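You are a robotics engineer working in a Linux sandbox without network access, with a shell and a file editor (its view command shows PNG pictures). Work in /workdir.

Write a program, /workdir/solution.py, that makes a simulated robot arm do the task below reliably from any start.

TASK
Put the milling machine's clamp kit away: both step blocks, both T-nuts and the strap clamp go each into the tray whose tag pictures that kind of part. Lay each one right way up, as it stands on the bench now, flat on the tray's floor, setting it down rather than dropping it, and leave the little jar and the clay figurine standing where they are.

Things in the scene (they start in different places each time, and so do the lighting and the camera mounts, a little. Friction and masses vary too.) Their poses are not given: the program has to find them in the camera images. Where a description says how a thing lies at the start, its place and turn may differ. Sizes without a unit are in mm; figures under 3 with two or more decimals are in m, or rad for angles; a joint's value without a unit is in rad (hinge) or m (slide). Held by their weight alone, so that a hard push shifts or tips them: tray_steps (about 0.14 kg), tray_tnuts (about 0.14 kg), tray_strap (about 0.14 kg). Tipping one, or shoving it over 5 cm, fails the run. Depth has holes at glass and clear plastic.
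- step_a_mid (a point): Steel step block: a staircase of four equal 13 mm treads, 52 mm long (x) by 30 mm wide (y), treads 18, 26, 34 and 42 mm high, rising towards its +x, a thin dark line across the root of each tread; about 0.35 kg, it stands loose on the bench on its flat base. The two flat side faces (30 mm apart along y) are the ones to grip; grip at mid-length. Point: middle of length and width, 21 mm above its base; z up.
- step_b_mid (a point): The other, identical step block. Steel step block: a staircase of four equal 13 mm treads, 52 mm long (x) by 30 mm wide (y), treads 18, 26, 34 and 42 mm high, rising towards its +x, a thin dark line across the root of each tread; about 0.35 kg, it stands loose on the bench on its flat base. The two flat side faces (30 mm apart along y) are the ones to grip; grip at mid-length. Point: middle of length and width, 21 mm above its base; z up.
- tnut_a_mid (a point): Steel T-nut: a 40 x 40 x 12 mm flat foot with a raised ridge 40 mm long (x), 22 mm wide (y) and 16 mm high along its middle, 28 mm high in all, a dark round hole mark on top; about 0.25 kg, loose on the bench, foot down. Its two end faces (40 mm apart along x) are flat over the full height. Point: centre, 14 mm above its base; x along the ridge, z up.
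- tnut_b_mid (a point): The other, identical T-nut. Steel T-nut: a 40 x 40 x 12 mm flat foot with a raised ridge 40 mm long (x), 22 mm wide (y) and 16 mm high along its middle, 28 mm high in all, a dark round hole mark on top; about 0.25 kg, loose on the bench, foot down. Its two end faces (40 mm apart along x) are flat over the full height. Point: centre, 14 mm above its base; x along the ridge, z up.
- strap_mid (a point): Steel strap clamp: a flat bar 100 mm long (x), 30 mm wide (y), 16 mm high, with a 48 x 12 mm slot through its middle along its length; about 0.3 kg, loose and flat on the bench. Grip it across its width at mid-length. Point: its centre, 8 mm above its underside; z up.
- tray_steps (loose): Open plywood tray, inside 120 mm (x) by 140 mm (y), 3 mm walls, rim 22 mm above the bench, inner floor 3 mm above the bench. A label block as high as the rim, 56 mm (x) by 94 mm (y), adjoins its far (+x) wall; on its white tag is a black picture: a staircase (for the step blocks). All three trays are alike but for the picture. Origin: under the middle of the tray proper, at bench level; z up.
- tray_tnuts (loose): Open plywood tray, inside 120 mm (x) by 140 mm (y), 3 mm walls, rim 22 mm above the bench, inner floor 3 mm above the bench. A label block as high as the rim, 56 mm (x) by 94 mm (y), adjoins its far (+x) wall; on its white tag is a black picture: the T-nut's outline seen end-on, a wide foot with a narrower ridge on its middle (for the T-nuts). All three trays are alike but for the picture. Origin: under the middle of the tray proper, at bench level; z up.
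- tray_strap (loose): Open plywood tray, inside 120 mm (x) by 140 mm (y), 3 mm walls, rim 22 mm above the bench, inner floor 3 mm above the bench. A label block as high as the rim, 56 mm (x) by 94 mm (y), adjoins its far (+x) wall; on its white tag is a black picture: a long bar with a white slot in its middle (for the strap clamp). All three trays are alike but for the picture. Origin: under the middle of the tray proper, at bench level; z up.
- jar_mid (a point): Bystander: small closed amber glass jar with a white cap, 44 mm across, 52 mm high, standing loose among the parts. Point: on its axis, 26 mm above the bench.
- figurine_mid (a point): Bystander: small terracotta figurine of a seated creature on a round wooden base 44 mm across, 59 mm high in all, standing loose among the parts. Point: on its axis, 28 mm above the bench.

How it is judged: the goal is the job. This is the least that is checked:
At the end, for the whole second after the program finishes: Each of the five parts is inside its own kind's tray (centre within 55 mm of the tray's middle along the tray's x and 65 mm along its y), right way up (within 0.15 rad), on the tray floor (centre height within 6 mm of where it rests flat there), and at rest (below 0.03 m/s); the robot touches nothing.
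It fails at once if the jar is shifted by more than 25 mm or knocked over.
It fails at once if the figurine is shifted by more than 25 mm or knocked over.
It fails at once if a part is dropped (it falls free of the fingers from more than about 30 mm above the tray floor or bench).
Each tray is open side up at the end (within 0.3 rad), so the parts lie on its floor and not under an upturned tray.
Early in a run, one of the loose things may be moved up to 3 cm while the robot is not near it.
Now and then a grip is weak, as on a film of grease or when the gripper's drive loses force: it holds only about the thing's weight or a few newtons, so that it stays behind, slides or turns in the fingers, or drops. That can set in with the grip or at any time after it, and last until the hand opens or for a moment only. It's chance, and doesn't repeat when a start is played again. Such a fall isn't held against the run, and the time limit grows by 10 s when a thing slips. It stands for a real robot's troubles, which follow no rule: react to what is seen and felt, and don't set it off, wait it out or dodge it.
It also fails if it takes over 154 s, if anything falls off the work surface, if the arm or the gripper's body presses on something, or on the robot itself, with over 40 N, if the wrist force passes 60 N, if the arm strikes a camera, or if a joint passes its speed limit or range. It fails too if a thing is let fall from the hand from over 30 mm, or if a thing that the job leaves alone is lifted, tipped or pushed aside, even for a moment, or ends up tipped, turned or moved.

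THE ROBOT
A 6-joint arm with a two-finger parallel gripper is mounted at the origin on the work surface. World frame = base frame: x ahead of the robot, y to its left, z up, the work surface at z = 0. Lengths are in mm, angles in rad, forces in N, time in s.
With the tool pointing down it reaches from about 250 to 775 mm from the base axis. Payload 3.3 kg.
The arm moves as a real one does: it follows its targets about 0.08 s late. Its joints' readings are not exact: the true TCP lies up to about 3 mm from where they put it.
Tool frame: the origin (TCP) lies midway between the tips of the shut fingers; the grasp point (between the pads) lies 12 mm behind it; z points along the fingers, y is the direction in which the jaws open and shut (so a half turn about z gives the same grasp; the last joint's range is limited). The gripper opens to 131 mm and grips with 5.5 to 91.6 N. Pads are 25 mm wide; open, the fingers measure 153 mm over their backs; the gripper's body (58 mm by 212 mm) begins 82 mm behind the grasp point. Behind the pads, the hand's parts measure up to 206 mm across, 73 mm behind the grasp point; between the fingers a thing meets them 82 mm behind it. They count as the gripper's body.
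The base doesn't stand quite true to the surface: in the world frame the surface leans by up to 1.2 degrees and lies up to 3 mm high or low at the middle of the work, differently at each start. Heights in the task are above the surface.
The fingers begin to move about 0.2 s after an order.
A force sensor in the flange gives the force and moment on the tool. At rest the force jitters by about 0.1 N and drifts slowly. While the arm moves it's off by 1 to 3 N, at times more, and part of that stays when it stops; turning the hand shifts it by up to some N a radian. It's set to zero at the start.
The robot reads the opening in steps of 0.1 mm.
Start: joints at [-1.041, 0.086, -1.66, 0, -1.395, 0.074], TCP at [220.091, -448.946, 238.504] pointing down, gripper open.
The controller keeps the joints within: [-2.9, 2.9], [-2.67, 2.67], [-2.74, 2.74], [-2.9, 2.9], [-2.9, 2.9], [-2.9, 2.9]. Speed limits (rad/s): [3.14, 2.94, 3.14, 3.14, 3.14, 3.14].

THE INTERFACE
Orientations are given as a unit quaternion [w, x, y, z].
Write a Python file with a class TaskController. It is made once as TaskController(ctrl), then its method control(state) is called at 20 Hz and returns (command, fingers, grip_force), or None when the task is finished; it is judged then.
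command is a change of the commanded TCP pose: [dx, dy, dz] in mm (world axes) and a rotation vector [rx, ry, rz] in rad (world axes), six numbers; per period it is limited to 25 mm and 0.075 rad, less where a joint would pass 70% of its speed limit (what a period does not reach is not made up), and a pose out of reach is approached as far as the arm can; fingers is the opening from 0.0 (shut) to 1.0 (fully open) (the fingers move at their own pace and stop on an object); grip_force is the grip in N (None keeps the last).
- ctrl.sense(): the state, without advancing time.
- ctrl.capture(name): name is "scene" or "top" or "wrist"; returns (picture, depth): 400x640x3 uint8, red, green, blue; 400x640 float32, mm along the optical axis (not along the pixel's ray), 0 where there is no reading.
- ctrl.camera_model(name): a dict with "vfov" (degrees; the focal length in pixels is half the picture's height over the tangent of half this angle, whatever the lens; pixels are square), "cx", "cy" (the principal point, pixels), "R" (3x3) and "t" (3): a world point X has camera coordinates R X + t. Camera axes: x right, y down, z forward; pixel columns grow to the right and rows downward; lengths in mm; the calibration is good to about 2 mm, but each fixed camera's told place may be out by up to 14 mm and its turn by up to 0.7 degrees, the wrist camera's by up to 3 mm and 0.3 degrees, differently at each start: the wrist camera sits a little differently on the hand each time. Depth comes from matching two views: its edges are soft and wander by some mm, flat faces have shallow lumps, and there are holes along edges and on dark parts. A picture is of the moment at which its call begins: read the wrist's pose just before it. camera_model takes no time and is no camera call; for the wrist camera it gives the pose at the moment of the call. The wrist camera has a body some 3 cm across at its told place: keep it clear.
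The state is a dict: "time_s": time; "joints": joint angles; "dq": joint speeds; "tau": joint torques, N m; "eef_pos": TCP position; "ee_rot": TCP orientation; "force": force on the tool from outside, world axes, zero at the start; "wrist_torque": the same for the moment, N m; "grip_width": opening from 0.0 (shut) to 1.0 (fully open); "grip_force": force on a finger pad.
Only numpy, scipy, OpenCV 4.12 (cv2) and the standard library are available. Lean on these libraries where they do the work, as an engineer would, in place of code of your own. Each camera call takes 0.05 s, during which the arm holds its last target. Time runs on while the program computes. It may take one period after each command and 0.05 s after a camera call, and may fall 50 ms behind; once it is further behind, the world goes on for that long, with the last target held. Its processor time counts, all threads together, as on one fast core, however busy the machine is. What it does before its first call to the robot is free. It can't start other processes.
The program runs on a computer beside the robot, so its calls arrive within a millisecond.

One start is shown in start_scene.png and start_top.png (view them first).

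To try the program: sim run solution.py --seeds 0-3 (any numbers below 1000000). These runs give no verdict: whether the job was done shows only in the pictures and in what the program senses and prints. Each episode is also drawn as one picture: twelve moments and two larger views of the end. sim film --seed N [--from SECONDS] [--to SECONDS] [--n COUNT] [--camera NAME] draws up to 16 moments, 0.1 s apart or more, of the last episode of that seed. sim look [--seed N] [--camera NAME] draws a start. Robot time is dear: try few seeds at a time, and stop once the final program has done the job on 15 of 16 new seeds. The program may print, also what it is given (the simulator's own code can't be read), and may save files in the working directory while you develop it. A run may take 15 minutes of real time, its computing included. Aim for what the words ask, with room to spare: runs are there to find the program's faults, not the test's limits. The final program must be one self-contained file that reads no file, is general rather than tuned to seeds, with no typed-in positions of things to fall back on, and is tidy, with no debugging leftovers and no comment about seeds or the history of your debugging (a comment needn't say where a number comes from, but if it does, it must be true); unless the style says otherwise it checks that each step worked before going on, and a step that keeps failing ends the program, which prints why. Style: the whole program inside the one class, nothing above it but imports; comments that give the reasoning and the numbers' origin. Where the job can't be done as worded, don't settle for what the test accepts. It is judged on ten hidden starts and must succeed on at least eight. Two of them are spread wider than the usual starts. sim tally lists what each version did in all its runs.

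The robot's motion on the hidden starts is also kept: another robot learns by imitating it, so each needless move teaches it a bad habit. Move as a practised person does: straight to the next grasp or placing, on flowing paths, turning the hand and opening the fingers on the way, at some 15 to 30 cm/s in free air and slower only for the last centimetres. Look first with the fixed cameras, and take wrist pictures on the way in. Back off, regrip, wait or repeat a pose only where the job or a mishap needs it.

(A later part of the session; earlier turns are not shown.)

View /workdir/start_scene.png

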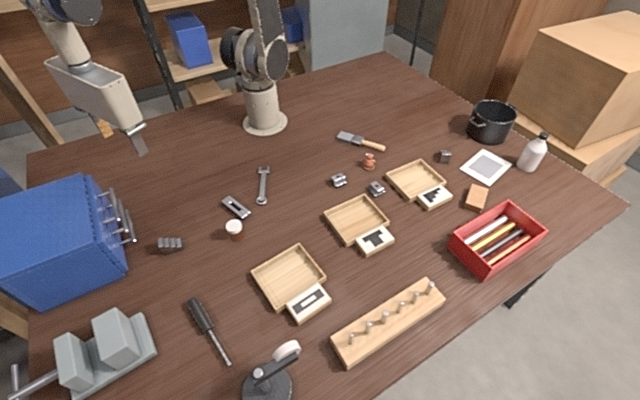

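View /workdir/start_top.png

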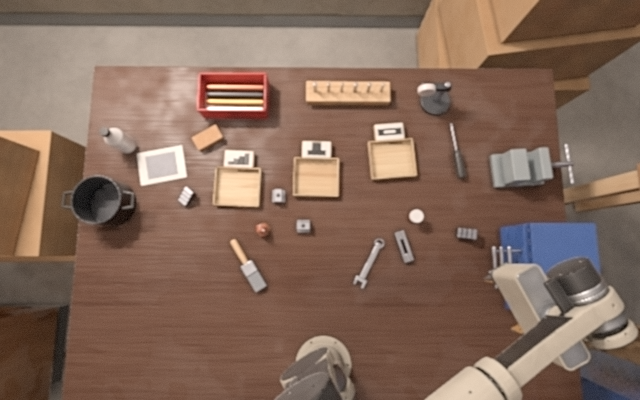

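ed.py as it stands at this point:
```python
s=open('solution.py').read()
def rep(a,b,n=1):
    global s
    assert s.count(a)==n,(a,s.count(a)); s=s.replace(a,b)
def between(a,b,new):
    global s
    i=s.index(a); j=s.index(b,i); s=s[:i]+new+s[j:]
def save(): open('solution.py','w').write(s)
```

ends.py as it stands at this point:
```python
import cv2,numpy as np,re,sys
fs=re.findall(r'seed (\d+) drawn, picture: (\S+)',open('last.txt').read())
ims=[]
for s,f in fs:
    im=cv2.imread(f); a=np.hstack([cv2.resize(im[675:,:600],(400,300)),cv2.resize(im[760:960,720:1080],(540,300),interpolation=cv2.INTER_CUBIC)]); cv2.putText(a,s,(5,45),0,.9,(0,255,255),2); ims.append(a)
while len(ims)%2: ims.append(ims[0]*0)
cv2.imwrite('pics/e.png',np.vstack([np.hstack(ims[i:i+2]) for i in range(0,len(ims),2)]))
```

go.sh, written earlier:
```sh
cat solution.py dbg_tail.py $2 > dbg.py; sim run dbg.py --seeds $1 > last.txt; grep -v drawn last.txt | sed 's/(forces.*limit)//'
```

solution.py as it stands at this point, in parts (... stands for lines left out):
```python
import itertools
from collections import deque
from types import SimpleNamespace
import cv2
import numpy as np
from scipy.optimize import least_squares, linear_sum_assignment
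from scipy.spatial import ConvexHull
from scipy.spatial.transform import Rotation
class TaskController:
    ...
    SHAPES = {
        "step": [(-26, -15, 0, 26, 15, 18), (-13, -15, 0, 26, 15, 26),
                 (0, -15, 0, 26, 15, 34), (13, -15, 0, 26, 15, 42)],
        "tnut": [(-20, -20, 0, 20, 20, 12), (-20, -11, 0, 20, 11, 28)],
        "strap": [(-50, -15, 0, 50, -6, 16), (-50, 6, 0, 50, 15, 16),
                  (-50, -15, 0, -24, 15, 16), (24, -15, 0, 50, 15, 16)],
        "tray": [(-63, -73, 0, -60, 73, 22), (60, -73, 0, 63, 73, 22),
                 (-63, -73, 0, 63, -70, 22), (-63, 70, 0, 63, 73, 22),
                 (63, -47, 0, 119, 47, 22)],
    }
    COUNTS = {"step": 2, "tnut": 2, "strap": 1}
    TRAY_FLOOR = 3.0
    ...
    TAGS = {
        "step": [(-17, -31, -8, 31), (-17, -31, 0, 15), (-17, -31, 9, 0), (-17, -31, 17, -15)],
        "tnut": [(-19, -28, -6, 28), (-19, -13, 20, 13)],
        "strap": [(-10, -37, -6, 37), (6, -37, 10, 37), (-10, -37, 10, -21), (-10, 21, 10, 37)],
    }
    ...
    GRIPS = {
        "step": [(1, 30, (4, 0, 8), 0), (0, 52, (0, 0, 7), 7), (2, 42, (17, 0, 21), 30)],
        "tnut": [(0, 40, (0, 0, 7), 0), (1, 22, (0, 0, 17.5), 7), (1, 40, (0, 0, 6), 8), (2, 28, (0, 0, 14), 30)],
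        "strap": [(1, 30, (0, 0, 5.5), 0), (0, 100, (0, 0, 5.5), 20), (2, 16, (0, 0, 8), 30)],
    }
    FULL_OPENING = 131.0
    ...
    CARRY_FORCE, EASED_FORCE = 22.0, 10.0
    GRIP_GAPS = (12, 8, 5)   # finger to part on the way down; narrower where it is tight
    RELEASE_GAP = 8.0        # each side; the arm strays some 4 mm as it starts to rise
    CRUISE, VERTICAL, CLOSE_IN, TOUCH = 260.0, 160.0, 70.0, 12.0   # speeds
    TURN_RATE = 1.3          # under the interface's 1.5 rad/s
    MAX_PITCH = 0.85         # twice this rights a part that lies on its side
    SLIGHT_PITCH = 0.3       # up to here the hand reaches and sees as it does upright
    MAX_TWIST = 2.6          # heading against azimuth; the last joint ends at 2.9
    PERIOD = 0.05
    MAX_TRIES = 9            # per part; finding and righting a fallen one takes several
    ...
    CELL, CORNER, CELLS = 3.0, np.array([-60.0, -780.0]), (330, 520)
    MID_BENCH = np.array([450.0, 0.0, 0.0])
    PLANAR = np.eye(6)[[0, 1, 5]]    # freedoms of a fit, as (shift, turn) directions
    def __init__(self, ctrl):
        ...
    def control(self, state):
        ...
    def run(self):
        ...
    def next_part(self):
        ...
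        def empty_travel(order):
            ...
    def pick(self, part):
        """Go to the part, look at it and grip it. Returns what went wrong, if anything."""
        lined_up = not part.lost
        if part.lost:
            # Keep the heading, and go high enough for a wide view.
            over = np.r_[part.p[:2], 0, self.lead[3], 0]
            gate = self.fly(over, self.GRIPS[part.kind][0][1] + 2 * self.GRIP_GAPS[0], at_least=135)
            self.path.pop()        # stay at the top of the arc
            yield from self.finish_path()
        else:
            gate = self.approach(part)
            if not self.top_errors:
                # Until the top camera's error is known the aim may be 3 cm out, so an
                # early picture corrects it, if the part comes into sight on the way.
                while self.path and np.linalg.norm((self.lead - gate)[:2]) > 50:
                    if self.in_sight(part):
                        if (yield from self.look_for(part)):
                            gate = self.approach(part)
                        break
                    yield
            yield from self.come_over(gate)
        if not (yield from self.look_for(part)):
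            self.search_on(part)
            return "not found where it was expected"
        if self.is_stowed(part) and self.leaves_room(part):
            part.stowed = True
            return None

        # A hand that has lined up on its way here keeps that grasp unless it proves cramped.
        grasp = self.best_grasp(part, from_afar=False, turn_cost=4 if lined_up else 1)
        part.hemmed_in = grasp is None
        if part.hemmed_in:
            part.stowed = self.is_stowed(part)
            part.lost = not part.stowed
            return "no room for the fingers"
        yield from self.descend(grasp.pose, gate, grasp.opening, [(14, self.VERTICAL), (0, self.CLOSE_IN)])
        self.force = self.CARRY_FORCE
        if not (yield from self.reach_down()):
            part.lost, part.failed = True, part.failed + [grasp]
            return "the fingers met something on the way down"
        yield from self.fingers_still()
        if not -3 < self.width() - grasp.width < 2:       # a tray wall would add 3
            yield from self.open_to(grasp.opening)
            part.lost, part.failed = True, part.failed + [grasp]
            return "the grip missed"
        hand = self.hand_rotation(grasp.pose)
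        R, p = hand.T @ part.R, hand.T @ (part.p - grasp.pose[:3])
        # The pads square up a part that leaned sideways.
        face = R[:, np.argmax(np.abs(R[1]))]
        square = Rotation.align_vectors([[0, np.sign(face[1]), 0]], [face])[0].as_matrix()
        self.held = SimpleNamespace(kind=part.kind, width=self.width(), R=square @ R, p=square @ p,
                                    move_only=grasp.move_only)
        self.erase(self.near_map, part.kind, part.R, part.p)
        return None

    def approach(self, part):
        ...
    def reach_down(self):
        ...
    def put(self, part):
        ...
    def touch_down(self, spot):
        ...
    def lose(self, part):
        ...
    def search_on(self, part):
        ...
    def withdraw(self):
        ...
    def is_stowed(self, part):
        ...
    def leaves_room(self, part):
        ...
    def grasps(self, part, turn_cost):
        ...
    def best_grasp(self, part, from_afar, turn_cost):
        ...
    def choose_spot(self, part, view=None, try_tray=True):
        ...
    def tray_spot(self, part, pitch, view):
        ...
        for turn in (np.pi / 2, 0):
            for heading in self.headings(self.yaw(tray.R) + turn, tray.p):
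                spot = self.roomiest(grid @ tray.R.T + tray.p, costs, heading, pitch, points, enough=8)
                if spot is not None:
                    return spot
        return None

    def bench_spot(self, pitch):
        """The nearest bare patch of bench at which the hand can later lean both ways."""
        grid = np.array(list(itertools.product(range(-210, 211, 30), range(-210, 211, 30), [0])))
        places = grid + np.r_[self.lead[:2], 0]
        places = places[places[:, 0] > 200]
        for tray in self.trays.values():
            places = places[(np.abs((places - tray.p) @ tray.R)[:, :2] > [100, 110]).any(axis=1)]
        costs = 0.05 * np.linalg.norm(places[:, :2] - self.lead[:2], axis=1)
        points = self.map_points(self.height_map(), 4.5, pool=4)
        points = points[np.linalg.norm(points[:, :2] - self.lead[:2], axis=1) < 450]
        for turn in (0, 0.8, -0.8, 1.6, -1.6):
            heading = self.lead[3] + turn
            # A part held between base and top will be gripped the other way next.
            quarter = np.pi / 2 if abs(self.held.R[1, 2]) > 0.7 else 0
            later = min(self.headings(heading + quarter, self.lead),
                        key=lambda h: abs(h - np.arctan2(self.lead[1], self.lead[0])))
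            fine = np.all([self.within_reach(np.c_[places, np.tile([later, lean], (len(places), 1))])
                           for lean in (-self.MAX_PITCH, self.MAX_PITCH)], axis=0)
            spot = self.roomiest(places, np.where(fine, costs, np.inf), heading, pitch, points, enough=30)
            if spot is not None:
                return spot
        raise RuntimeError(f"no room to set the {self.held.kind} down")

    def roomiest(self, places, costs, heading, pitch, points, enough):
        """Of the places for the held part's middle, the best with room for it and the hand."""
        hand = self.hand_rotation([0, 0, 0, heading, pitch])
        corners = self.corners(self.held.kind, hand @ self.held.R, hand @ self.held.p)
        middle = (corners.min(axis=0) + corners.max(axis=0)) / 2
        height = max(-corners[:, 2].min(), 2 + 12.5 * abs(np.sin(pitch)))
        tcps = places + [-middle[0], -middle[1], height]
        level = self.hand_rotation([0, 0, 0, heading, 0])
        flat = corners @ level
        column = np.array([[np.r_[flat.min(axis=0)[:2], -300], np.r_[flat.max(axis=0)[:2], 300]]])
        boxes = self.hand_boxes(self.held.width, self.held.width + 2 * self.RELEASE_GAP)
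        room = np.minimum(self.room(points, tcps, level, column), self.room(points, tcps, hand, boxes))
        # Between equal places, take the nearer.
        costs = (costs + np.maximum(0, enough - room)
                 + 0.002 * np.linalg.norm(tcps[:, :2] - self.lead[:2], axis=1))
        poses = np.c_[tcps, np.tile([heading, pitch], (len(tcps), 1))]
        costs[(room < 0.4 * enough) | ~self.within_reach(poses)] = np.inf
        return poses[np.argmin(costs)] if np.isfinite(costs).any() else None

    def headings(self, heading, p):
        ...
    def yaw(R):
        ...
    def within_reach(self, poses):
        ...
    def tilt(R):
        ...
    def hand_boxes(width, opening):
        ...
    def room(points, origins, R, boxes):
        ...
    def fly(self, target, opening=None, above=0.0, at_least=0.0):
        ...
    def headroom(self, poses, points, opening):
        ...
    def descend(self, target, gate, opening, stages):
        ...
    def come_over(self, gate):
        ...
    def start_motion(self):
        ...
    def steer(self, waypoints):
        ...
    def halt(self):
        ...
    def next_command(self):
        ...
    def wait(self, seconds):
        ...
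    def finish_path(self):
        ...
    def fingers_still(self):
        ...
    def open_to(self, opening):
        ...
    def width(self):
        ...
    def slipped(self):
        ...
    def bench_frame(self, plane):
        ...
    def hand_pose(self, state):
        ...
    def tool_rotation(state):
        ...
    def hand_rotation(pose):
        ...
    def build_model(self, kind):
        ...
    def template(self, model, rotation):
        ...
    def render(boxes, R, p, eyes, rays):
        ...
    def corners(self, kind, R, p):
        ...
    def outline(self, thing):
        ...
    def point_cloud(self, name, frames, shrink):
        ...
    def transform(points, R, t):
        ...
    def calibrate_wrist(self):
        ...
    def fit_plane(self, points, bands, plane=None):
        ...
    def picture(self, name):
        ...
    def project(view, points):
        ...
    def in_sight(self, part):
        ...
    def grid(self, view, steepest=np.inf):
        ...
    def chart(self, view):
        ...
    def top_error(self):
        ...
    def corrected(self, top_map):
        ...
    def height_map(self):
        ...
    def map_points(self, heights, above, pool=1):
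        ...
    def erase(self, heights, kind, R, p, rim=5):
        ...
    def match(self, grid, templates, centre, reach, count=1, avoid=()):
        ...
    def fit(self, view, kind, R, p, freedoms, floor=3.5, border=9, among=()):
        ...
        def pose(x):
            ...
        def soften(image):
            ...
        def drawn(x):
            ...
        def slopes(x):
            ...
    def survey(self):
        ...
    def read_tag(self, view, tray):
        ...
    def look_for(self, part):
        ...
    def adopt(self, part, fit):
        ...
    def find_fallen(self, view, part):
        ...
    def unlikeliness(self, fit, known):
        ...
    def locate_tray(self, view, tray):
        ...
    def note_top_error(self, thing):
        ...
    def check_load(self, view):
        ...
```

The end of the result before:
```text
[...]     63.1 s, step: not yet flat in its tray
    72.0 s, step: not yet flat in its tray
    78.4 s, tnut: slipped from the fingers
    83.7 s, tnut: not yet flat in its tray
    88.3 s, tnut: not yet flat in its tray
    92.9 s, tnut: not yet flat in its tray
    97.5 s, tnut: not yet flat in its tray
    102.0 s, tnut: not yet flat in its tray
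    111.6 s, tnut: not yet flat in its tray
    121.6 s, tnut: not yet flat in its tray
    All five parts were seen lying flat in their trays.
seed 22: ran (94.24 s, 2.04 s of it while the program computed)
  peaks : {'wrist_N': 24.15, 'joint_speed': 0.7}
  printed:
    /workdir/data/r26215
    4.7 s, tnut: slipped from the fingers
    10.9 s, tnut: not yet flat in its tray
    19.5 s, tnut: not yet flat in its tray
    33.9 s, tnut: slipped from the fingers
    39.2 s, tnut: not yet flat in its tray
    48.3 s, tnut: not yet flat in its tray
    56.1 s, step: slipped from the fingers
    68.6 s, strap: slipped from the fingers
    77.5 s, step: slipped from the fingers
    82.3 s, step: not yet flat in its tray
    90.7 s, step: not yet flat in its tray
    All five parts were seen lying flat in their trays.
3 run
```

```bash
cd /workdir; for f in r26214 r26212; do echo $f; grep -B1 -E "grasp tnut|touch|spot" data/$f.txt | grep -v -E "slow|^--|tray|plan" | awk -v f=$f '(f=="r26214" && $1<45)||(f=="r26212" && $1>78)' | cut -c1-125; done
```

```text
r26214
1.81 fit tnut 3 [ 446.2 -385.     0. ] d [-0.8  2.   0. ] yaw 134 tilt 0.0 m0.06 g1 s1.00 16ms
1.81 grasp tnut (array([ 446.2, -385. ,    7. ,   -2.4,    0. ]), 64) turn -0.01 topd [-0.7  9.6  0. ]
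2.86 spot [692.9  26.4  10.   -1.6   0. ] [ -0. -34.  10.] pitch 0.00
6.06 fit tnut 6 [675.1  62.6  31.2] d [ 0.2 -0.1 -0. ] yaw -82 tilt 172.1 m0.08 g1 s1.00 11ms
6.06 grasp tnut (array([674.7,  64.4,  18.3,   0.1,   0. ]), 64) turn 1.72 topd [-14.4  42.7  31.2]
8.53 spot [464.6 -55.7  15.1   0.9   0. ] [-230.3 -116.9   15.1] pitch 0.00
9.88 fit tnut 4 [  0.8   0.  113.9] d [0.6 0.  0.9] yaw -90 tilt 178.0 m0.10 g1 s0.80 7ms
10.03 spot [464.6 -55.7  15.1   0.9   0. ] [-230.3 -116.9   15.1] pitch 0.00
10.88 touch True [ 0.4 -0.2  1.3] [-4.  -3.4 15.5]
12.28 fit tnut 6 [464.  -55.9  28.2] d [0. 0. 0.] yaw -36 tilt 178.0 m0.05 g1 s1.00 16ms
12.28 grasp tnut (array([463.5, -55.9,  15.2,  -0.6,   0.8]), 64) turn -1.57 topd [-0.3 -0.4 -1.5]
16.01 spot [551.7   7.2  21.8  -0.6  -0.8] [-143.6  -53.6   21.8] pitch -0.85
19.26 fit tnut 4 [ 12.    0.1 106.4] d [ 2.   0.1 -1.8] yaw 0 tilt 133.6 m0.07 g1 s0.77 16ms
19.41 spot [579.9  40.1  24.7  -0.6  -0.8] [-115.5  -20.6   24.7] pitch -0.85
21.06 touch True [-1.1 -0.2 -1. ] [ 0.2 -2.2  7.3]
23.46 fit tnut 6 [552.2  58.5  26.3] d [-0.  -0.   0.2] yaw -124 tilt 125.2 m0.14 g1 s1.00 7ms
23.46 grasp tnut (array([560.8,  52.4,  18.8,  -0.6,  -0.8]), 64) turn 0.03 topd [-37.1  26.2   7.3]
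26.26 spot [563.5  20.5  20.8  -0.6   0.8] [-130.5  -40.    20.8] pitch 0.85
29.26 fit tnut 4 [-7.7  0.1 97.9] d [4.9 0.1 0.9] yaw -90 tilt 76.1 m0.15 g1 s0.81 7ms
29.41 spot [384.1  20.1  16.4  -0.6   0.8] [-309.9  -42.6   16.4] pitch 0.85
31.96 touch False [-0.5 -0.6 -3.3] [-1.8 -0.5 -5. ]
34.46 fit tnut 6 [366.9  35.7  23.6] d [0. 0. 0.] yaw 55 tilt 119.8 m0.07 g1 s1.00 8ms
34.46 grasp tnut (array([376.2,  29.4,  17.2,  -0.6,  -0.8]), 64) turn -0.00 topd [-13.1  12.9  16.2]
37.22 spot [318.4  87.9  19.6  -0.6   0.8] [-376.4   24.5   19.6] pitch 0.85
40.37 fit tnut 4 [-9.9 -1.4 99.5] d [ 2.4 -1.4  3.7] yaw 90 tilt 69.6 m0.02 g1 s0.75 11ms
40.52 spot [322.6  86.8  14.9  -0.6   0.8] [-372.2   23.5   14.9] pitch 0.85
41.97 touch True [-0.8 -2.5  1.4] [-3.5 -0.1  2.9]
44.42 fit tnut 6 [318.6  90.9   0.2] d [-0.   0.6  0.3] yaw 58 tilt 2.0 m0.06 g1 s1.00 12ms
44.42 grasp tnut (array([318.6,  90.9,   7.2,  -0.6,   0. ]), 64) turn 0.05 topd [-0.3  2.7 -0.1]
r26212
79.12 fit tnut 6 [ 631.8 -283.7   31.3] d [0. 0. 0.] yaw -101 tilt 175.8 m0.08 g1 s1.00 7ms
79.12 grasp tnut (array([ 631.7, -282.8,   24. ,   -0.2,    0. ]), 64) turn 1.49 topd [-33.3  -9.7  31.3]
81.29 spot [ 541.4 -312.5   20.8    0.6    0. ] [-119.4  -77.8   20.8] pitch 0.00
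82.24 fit tnut 4 [  1.8  -0.  106.2] d [ 1.6  0.4 -1.1] yaw -90 tilt 177.1 m0.08 g1 s0.79 11ms
82.39 spot [ 541.1 -312.3   20.8    0.6    0. ] [-119.7  -77.6   20.8] pitch 0.00
83.29 touch True [ 0.5 -0.4  1. ] [-2.   1.7  8.3]
84.64 fit tnut 6 [ 543.  -311.3   28.2] d [ 0.5 -0.2 -0.3] yaw -57 tilt 176.5 m0.06 g1 s1.00 11ms
84.64 grasp tnut (array([ 542.3, -310.9,   15.2,    0.6,    0. ]), 64) turn -0.03 topd [0.5 0.7 0.1]
86.24 spot [ 542.2 -311.    15.3    0.6    0. ] [-118.8  -76.2   15.3] pitch 0.00
86.74 fit tnut 4 [  0.9   0.2 114. ] d [0.5 0.2 1. ] yaw -90 tilt 177.0 m0.10 g1 s0.80 7ms
86.89 spot [ 542.  -311.1   15.3    0.6    0. ] [-119.   -76.3   15.3] pitch 0.00
87.84 touch True [ 0.4 -0.4  0.5] [-1.9  3.  12.5]
89.24 fit tnut 6 [ 541.9 -311.6   28.2] d [-0.   0.1 -0. ] yaw -56 tilt 178.4 m0.05 g1 s1.00 15ms
89.24 grasp tnut (array([ 541.6, -311.5,   15.2,    0.6,    0. ]), 64) turn 0.01 topd [ 0.2  0.8 -0.5]
90.83 spot [ 541.5 -311.6   15.2    0.6    0. ] [-119.5  -76.8   15.2] pitch 0.00
91.33 fit tnut 4 [  0.8   0.1 114. ] d [0.6 0.1 1. ] yaw -90 tilt 177.4 m0.10 g1 s0.79 12ms
91.47 spot [ 541.4 -311.7   15.2    0.6    0. ] [-119.6  -76.9   15.2] pitch 0.00
92.42 touch True [ 0.5 -0.2  0.5] [-0.9  2.9 12. ]
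93.83 fit tnut 6 [ 541.3 -312.1   28.2] d [-0.4  0.1  0.3] yaw -58 tilt 177.0 m0.05 g1 s1.00 11ms
93.83 grasp tnut (array([ 540.7, -312. ,   15.3,    0.6,    0. ]), 64) turn -0.02 topd [ 0.5  0.7 -0.3]
95.41 spot [ 540.5 -312.1   15.4    0.6    0. ] [-120.4  -77.4   15.4] pitch 0.00
95.91 fit tnut 4 [  1.    0.1 114.1] d [0.6 0.1 1.1] yaw -90 tilt 176.7 m0.09 g1 s0.78 8ms
96.06 spot [ 540.3 -312.2   15.4    0.6    0. ] [-120.6  -77.6   15.4] pitch 0.00
97.01 touch True [ 0.5 -0.2  0.4] [-2.5  2.2 13.2]
98.41 fit tnut 6 [ 540.2 -312.2   28.4] d [ 0.1 -0.1  0.3] yaw -58 tilt 179.5 m0.05 g1 s1.00 15ms
98.41 grasp tnut (array([ 540.1, -312.2,   15.4,    0.6,    0. ]), 64) turn -0.01 topd [ 0.2  1.1 -0.1]
100.02 spot [ 540.1 -312.2   15.     0.6    0. ] [-120.8  -77.6   15. ] pitch 0.00
100.52 fit tnut 4 [  0.9   0.1 114.3] d [0.8 0.1 1.3] yaw -90 tilt 178.0 m0.09 g1 s0.79 11ms
100.67 spot [ 540.1 -312.2   15.     0.6    0. ] [-120.8  -77.6   15. ] pitch 0.00
101.57 touch True [ 0.5 -0.1  0.9] [-1.9  1.3 10. ]
102.97 fit tnut 6 [ 540.6 -311.8   28.6] d [ 0.2 -0.   0.1] yaw -60 tilt 178.0 m0.06 g1 s1.00 7ms
102.97 grasp tnut (array([ 540.2, -311.9,   15.6,   -1. ,    0.8]), 64) turn -1.60 topd [0.5 0.8 0.4]
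106.42 spot [ 506.8 -190.5   21.6   -1.    -0.8] [-167.7   39.5   21.6] pitch -0.85
109.67 fit tnut 4 [ 10.8   1.7 108.2] d [ 0.9  1.7 -0.3] yaw -0 tilt 138.8 m0.05 g1 s0.78 20ms
109.82 spot [ 501.7 -189.8   22.8   -1.    -0.8] [-172.8   39.6   22.8] pitch -0.85
111.12 touch True [-5.  -1.8  0.4] [0.2 1.4 1.3]
113.77 fit tnut 6 [ 487.7 -188.    23.3] d [-0.2 -0.2 -0. ] yaw -148 tilt 117.7 m0.05 g1 s1.00 15ms
113.77 grasp tnut (array([ 481.6, -178.2,   17.3,   -1. ,    0.8]), 64) turn 0.04 topd [-10.   10.2   2.6]
116.71 spot [ 480.3 -176.1   19.1   -1.    -0.8] [-195.5   49.5   19.1] pitch -0.85
119.76 fit tnut 4 [11.6  0.1 96.6] d [-0.6  0.1  1.3] yaw -90 tilt 64.1 m0.04 g1 s0.72 15ms
119.91 spot [ 479.  -174.1   19.1   -1.    -0.8] [-197.1   51.4   19.1] pitch -0.85
121.16 touch True [1.2 1.  0.1] [0.5 0.7 3.4]
123.56 fit tnut 6 [ 479.  -172.5    0.3] d [0. 0. 0.] yaw 31 tilt 1.6 m0.06 g1 s1.00 8ms
123.56 grasp tnut (array([ 479. , -172.5,    7.3,   -1. ,    0. ]), 64) turn -0.01 topd [-3.7  4.4 -6.7]
125.01 spot [ 663.3 -284.4   10.    -1.7    0. ] [ -0. -34.  10.] pitch 0.00
126.51 spot [ 663.8 -283.3   10.    -1.7    0. ] [  0. -34.  10.] pitch 0.00
127.46 touch True [ 1.8  0.1 -1.4] [-0.4  0.1  9.5]
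```

```bash
cd /workdir; python3 - <<'E'
from ed import *
between("    def bench_spot","    def roomiest",'''    def bench_spot(self, pitch):
        """A bare patch of bench near the pick-up, at which the hand can later lean both ways."""
        source = np.r_[self.held.source, 0]
        places = source + list(itertools.product(range(-210, 211, 30), range(-210, 211, 30), [0]))
        places = places[places[:, 0] > 200]
        for tray in self.trays.values():
            places = places[(np.abs((places - tray.p) @ tray.R)[:, :2] > [100, 110]).any(axis=1)]
        points = self.map_points(self.height_map(), 4.5, pool=4)
        points = points[np.linalg.norm(points - source, axis=1) < 500]
        # A part held between base and top will be gripped the other way next.
        quarter = np.pi / 2 if abs(self.held.R[1, 2]) > 0.7 else 0
        for heading in self.lead[3] + np.array([0, 0.8, -0.8, 1.6, -1.6]):
            later = min(self.headings(heading + quarter, source),
                        key=lambda h: abs(h - np.arctan2(source[1], source[0])))
            costs = 0.05 * np.linalg.norm(places - source, axis=1)
            for lean in (-self.MAX_PITCH, self.MAX_PITCH):
                poses = np.c_[places[:, :2], np.tile([15, later, lean], (len(places), 1))]
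                costs[~self.within_reach(poses)] = np.inf
                if self.held.move_only:
                    room = self.room(points, poses[:, :3], self.hand_rotation(poses[0]), self.hand_boxes(0, 76))
                    costs += 4 * np.maximum(0, 15 - room)
            spot = self.roomiest(places, costs, heading, pitch, points, enough=30)
            if spot is not None:
                return spot
        raise RuntimeError(f"no room to set the {self.held.kind} down")

''')
rep("move_only=grasp.move_only)\n        self.erase","move_only=grasp.move_only, source=part.p[:2])\n        self.erase")
save()
E
sh go.sh 21 drop.py; awk 'length>120' solution.py
```

```text
seed 21: ran (101.2 s, 1.0 s of it while the program computed)
  peaks : {'wrist_N': 8.82, 'joint_speed': 0.67}
  printed:
    /workdir/data/r4239
    7.3 s, tnut: slipped from the fingers
    16.5 s, tnut: not yet flat in its tray
    26.6 s, tnut: not yet flat in its tray
    37.3 s, tnut: not yet flat in its tray
    48.6 s, step: slipped from the fingers
    54.5 s, strap: slipped from the fingers
    55.2 s, strap: not found where it was expected
    63.7 s, step: slipped from the fingers
    72.7 s, step: not yet flat in its tray
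    83.5 s, tnut: slipped from the fingers
    92.7 s, tnut: no floor felt under it
    All five parts were seen lying flat in their trays.
1 run
```

```bash
cd /workdir; md5sum solution.py; sim run solution.py --seeds 400-407 > last.txt; grep -v drawn last.txt | sed 's/(forces.*limit)//'; python3 ends.py; cp pics/e.png pics/e1.png; sim run solution.py --seeds 408-415 > last.txt; grep -v drawn last.txt | sed 's/(forces.*limit)//'; python3 ends.py
```

View /workdir/pics/e1.png

View /workdir/pics/e.png

```text
496564c8d92d8685b2282cf171959e54  solution.py
seed 400: ran (31.85 s, 0.25 s of it while the program computed)
  peaks : {'wrist_N': 16.51, 'joint_speed': 0.51}
  printed:
    All five parts were seen lying flat in their trays.
seed 401: ran (34.26 s, 0.26 s of it while the program computed)
  peaks : {'wrist_N': 14.83, 'joint_speed': 0.33}
  printed:
    All five parts were seen lying flat in their trays.
seed 402: ran (38.65 s, 0.25 s of it while the program computed)
  peaks : {'wrist_N': 13.46, 'joint_speed': 0.49}
  printed:
    24.3 s, step: slipped from the fingers
    All five parts were seen lying flat in their trays.
seed 403: ran (31.51 s, 0.26 s of it while the program computed)
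  peaks : {'wrist_N': 16.44, 'joint_speed': 0.39}
  printed:
    All five parts were seen lying flat in their trays.
seed 404: ran (36.58 s, 0.53 s of it while the program computed)
  peaks : {'wrist_N': 53.46, 'joint_speed': 0.5}
  printed:
    5.0 s, tnut: the grip missed
    6.3 s, tnut: no room for the fingers
    31.9 s, tnut: no room for the fingers
    32.4 s, tnut: no room for the fingers
    32.9 s, tnut: no room for the fingers
    33.4 s, tnut: no room for the fingers
    33.9 s, tnut: no room for the fingers
    34.4 s, tnut: no room for the fingers
    34.9 s, tnut: no room for the fingers
    Stopped at 35.3 s: gave up on a tnut: no room for the fingers
seed 405: ran (33.06 s, 0.21 s of it while the program computed)
  peaks : {'wrist_N': 14.19, 'joint_speed': 0.49}
  printed:
    All five parts were seen lying flat in their trays.
seed 406: ran (34.98 s, 0.17 s of it while the program computed)
  peaks : {'wrist_N': 12.9, 'joint_speed': 0.48}
  printed:
    9.3 s, tnut: slipped from the fingers
    17.4 s, step: slipped from the fingers
    All five parts were seen lying flat in their trays.
seed 407: ran (33.32 s, 0.17 s of it while the program computed)
  peaks : {'wrist_N': 15.56, 'joint_speed': 0.57}
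  printed:
    All five parts were seen lying flat in their trays.
8 run
seed 408: ran (33.05 s, 0.25 s of it while the program computed)
  peaks : {'wrist_N': 18.61, 'joint_speed': 0.49}
  printed:
    3.3 s, step: slipped from the fingers
    All five parts were seen lying flat in their trays.
seed 409: ran (32.08 s, 0.23 s of it while the program computed)
  peaks : {'wrist_N': 14.91, 'joint_speed': 0.43}
  printed:
    All five parts were seen lying flat in their trays.
seed 410: ran (34.66 s, 0.31 s of it while the program computed)
  peaks : {'wrist_N': 19.1, 'joint_speed': 0.32}
  printed:
    All five parts were seen lying flat in their trays.
seed 411: ran (33.25 s, 0.3 s of it while the program computed)
  peaks : {'wrist_N': 15.47, 'joint_speed': 0.56}
  printed:
    All five parts were seen lying flat in their trays.
seed 412: ran (34.72 s, 0.37 s of it while the program computed)
  peaks : {'wrist_N': 12.09, 'joint_speed': 0.34}
  printed:
    9.0 s, tnut: slipped from the fingers
    All five parts were seen lying flat in their trays.
seed 413: ran (35.13 s, 0.28 s of it while the program computed)
  peaks : {'wrist_N': 16.15, 'joint_speed': 0.46}
  printed:
    15.6 s, tnut: slipped from the fingers
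    All five parts were seen lying flat in their trays.
seed 414: ran (32.82 s, 0.22 s of it while the program computed)
  peaks : {'wrist_N': 16.81, 'joint_speed': 0.51}
  printed:
    8.4 s, step: slipped from the fingers
    All five parts were seen lying flat in their trays.
seed 415: ran (31.58 s, 0.28 s of it while the program computed)
  peaks : {'wrist_N': 11.59, 'joint_speed': 0.41}
  printed:
    All five parts were seen lying flat in their trays.
8 run
```

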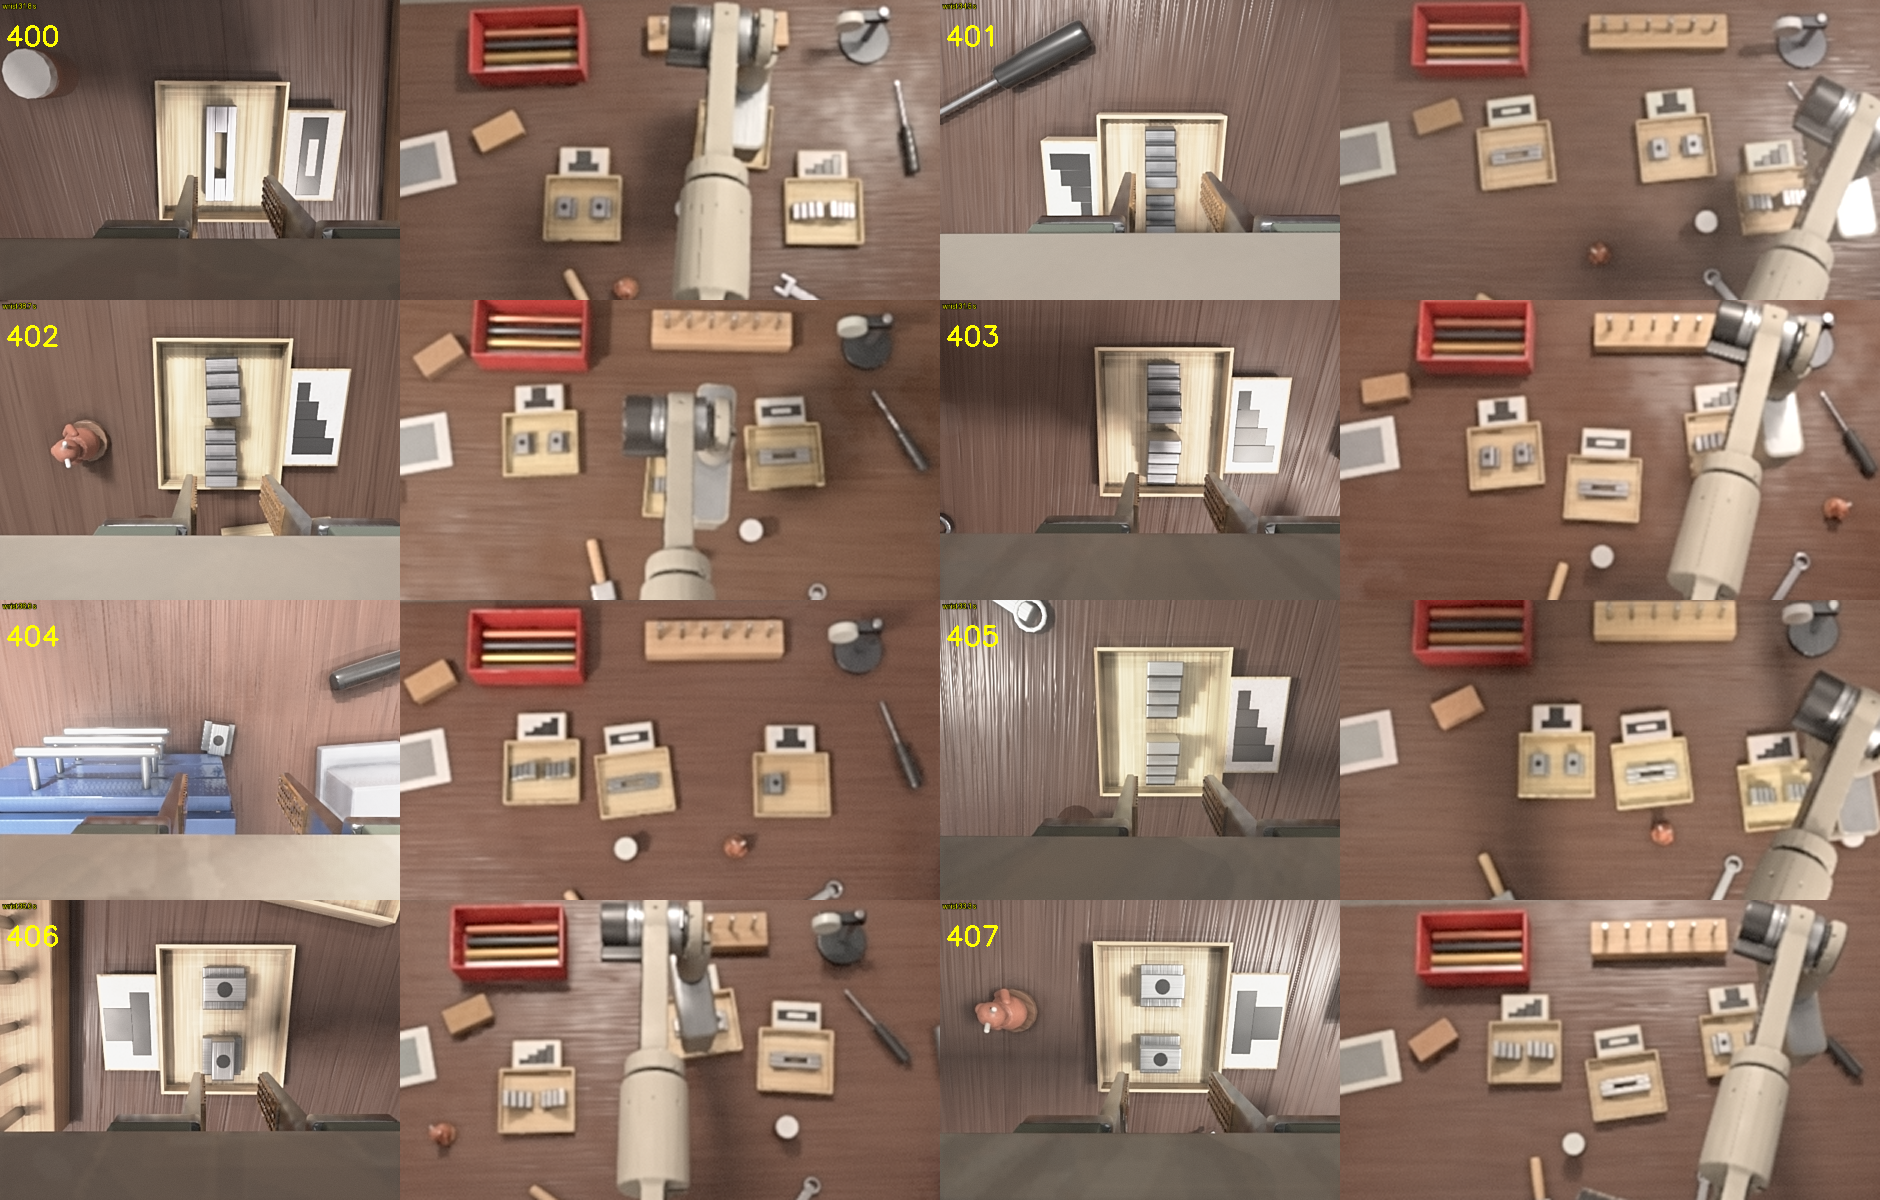

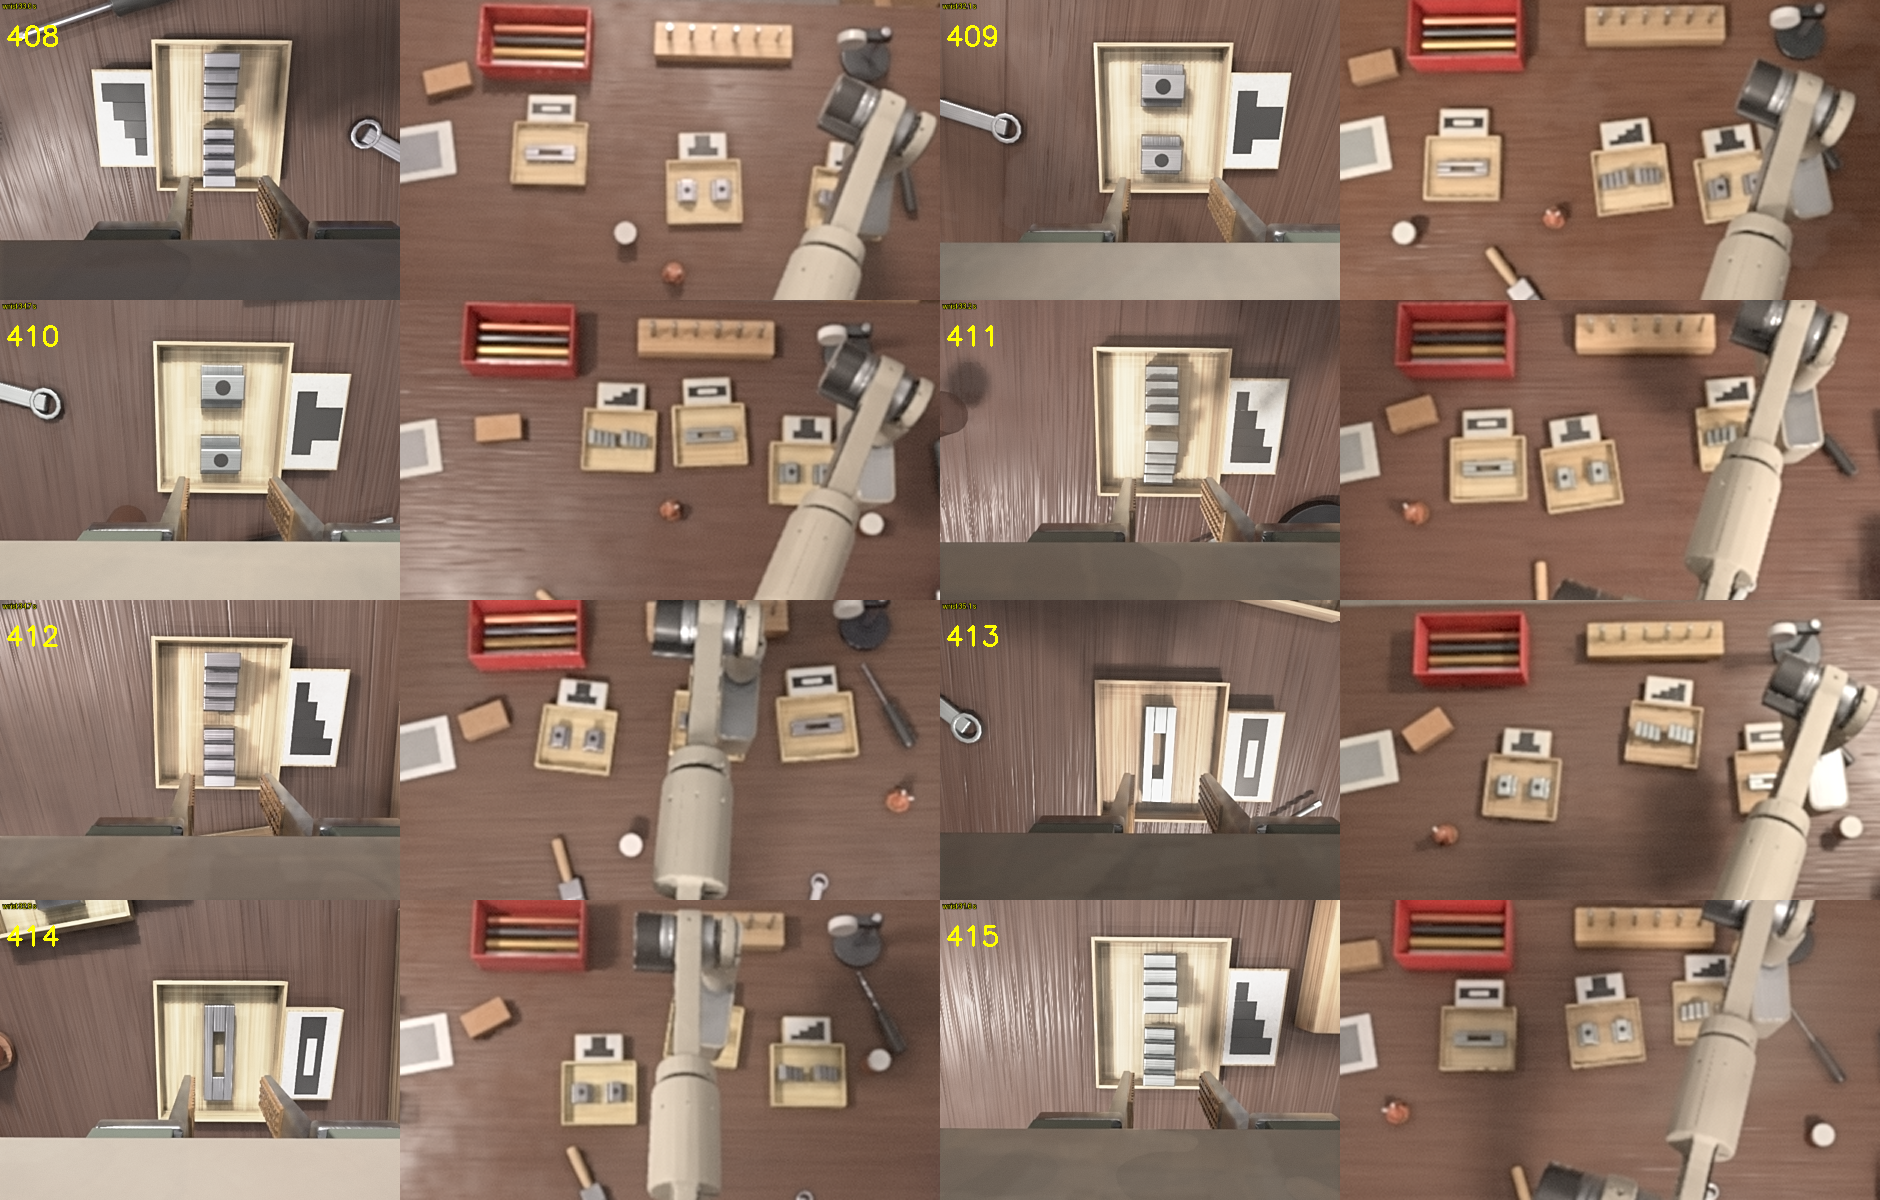

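```bash
cd /workdir; sim film --seed 404 --from 0.5 --to 6.5 --n 16 --camera wrist; cp $(ls -t pics/part_*_404.png | head -1) pics/b.png; sim film --seed 404 --from 0.5 --to 6.5 --n 12 --camera scene;  cp $(ls -t pics/part_*_404.png | head -1) pics/c.png
```

View /workdir/pics/b.png

View /workdir/pics/c.png

```text
picture: /workdir/pics/part_4_404.png
picture: /workdir/pics/part_5_404.png
```

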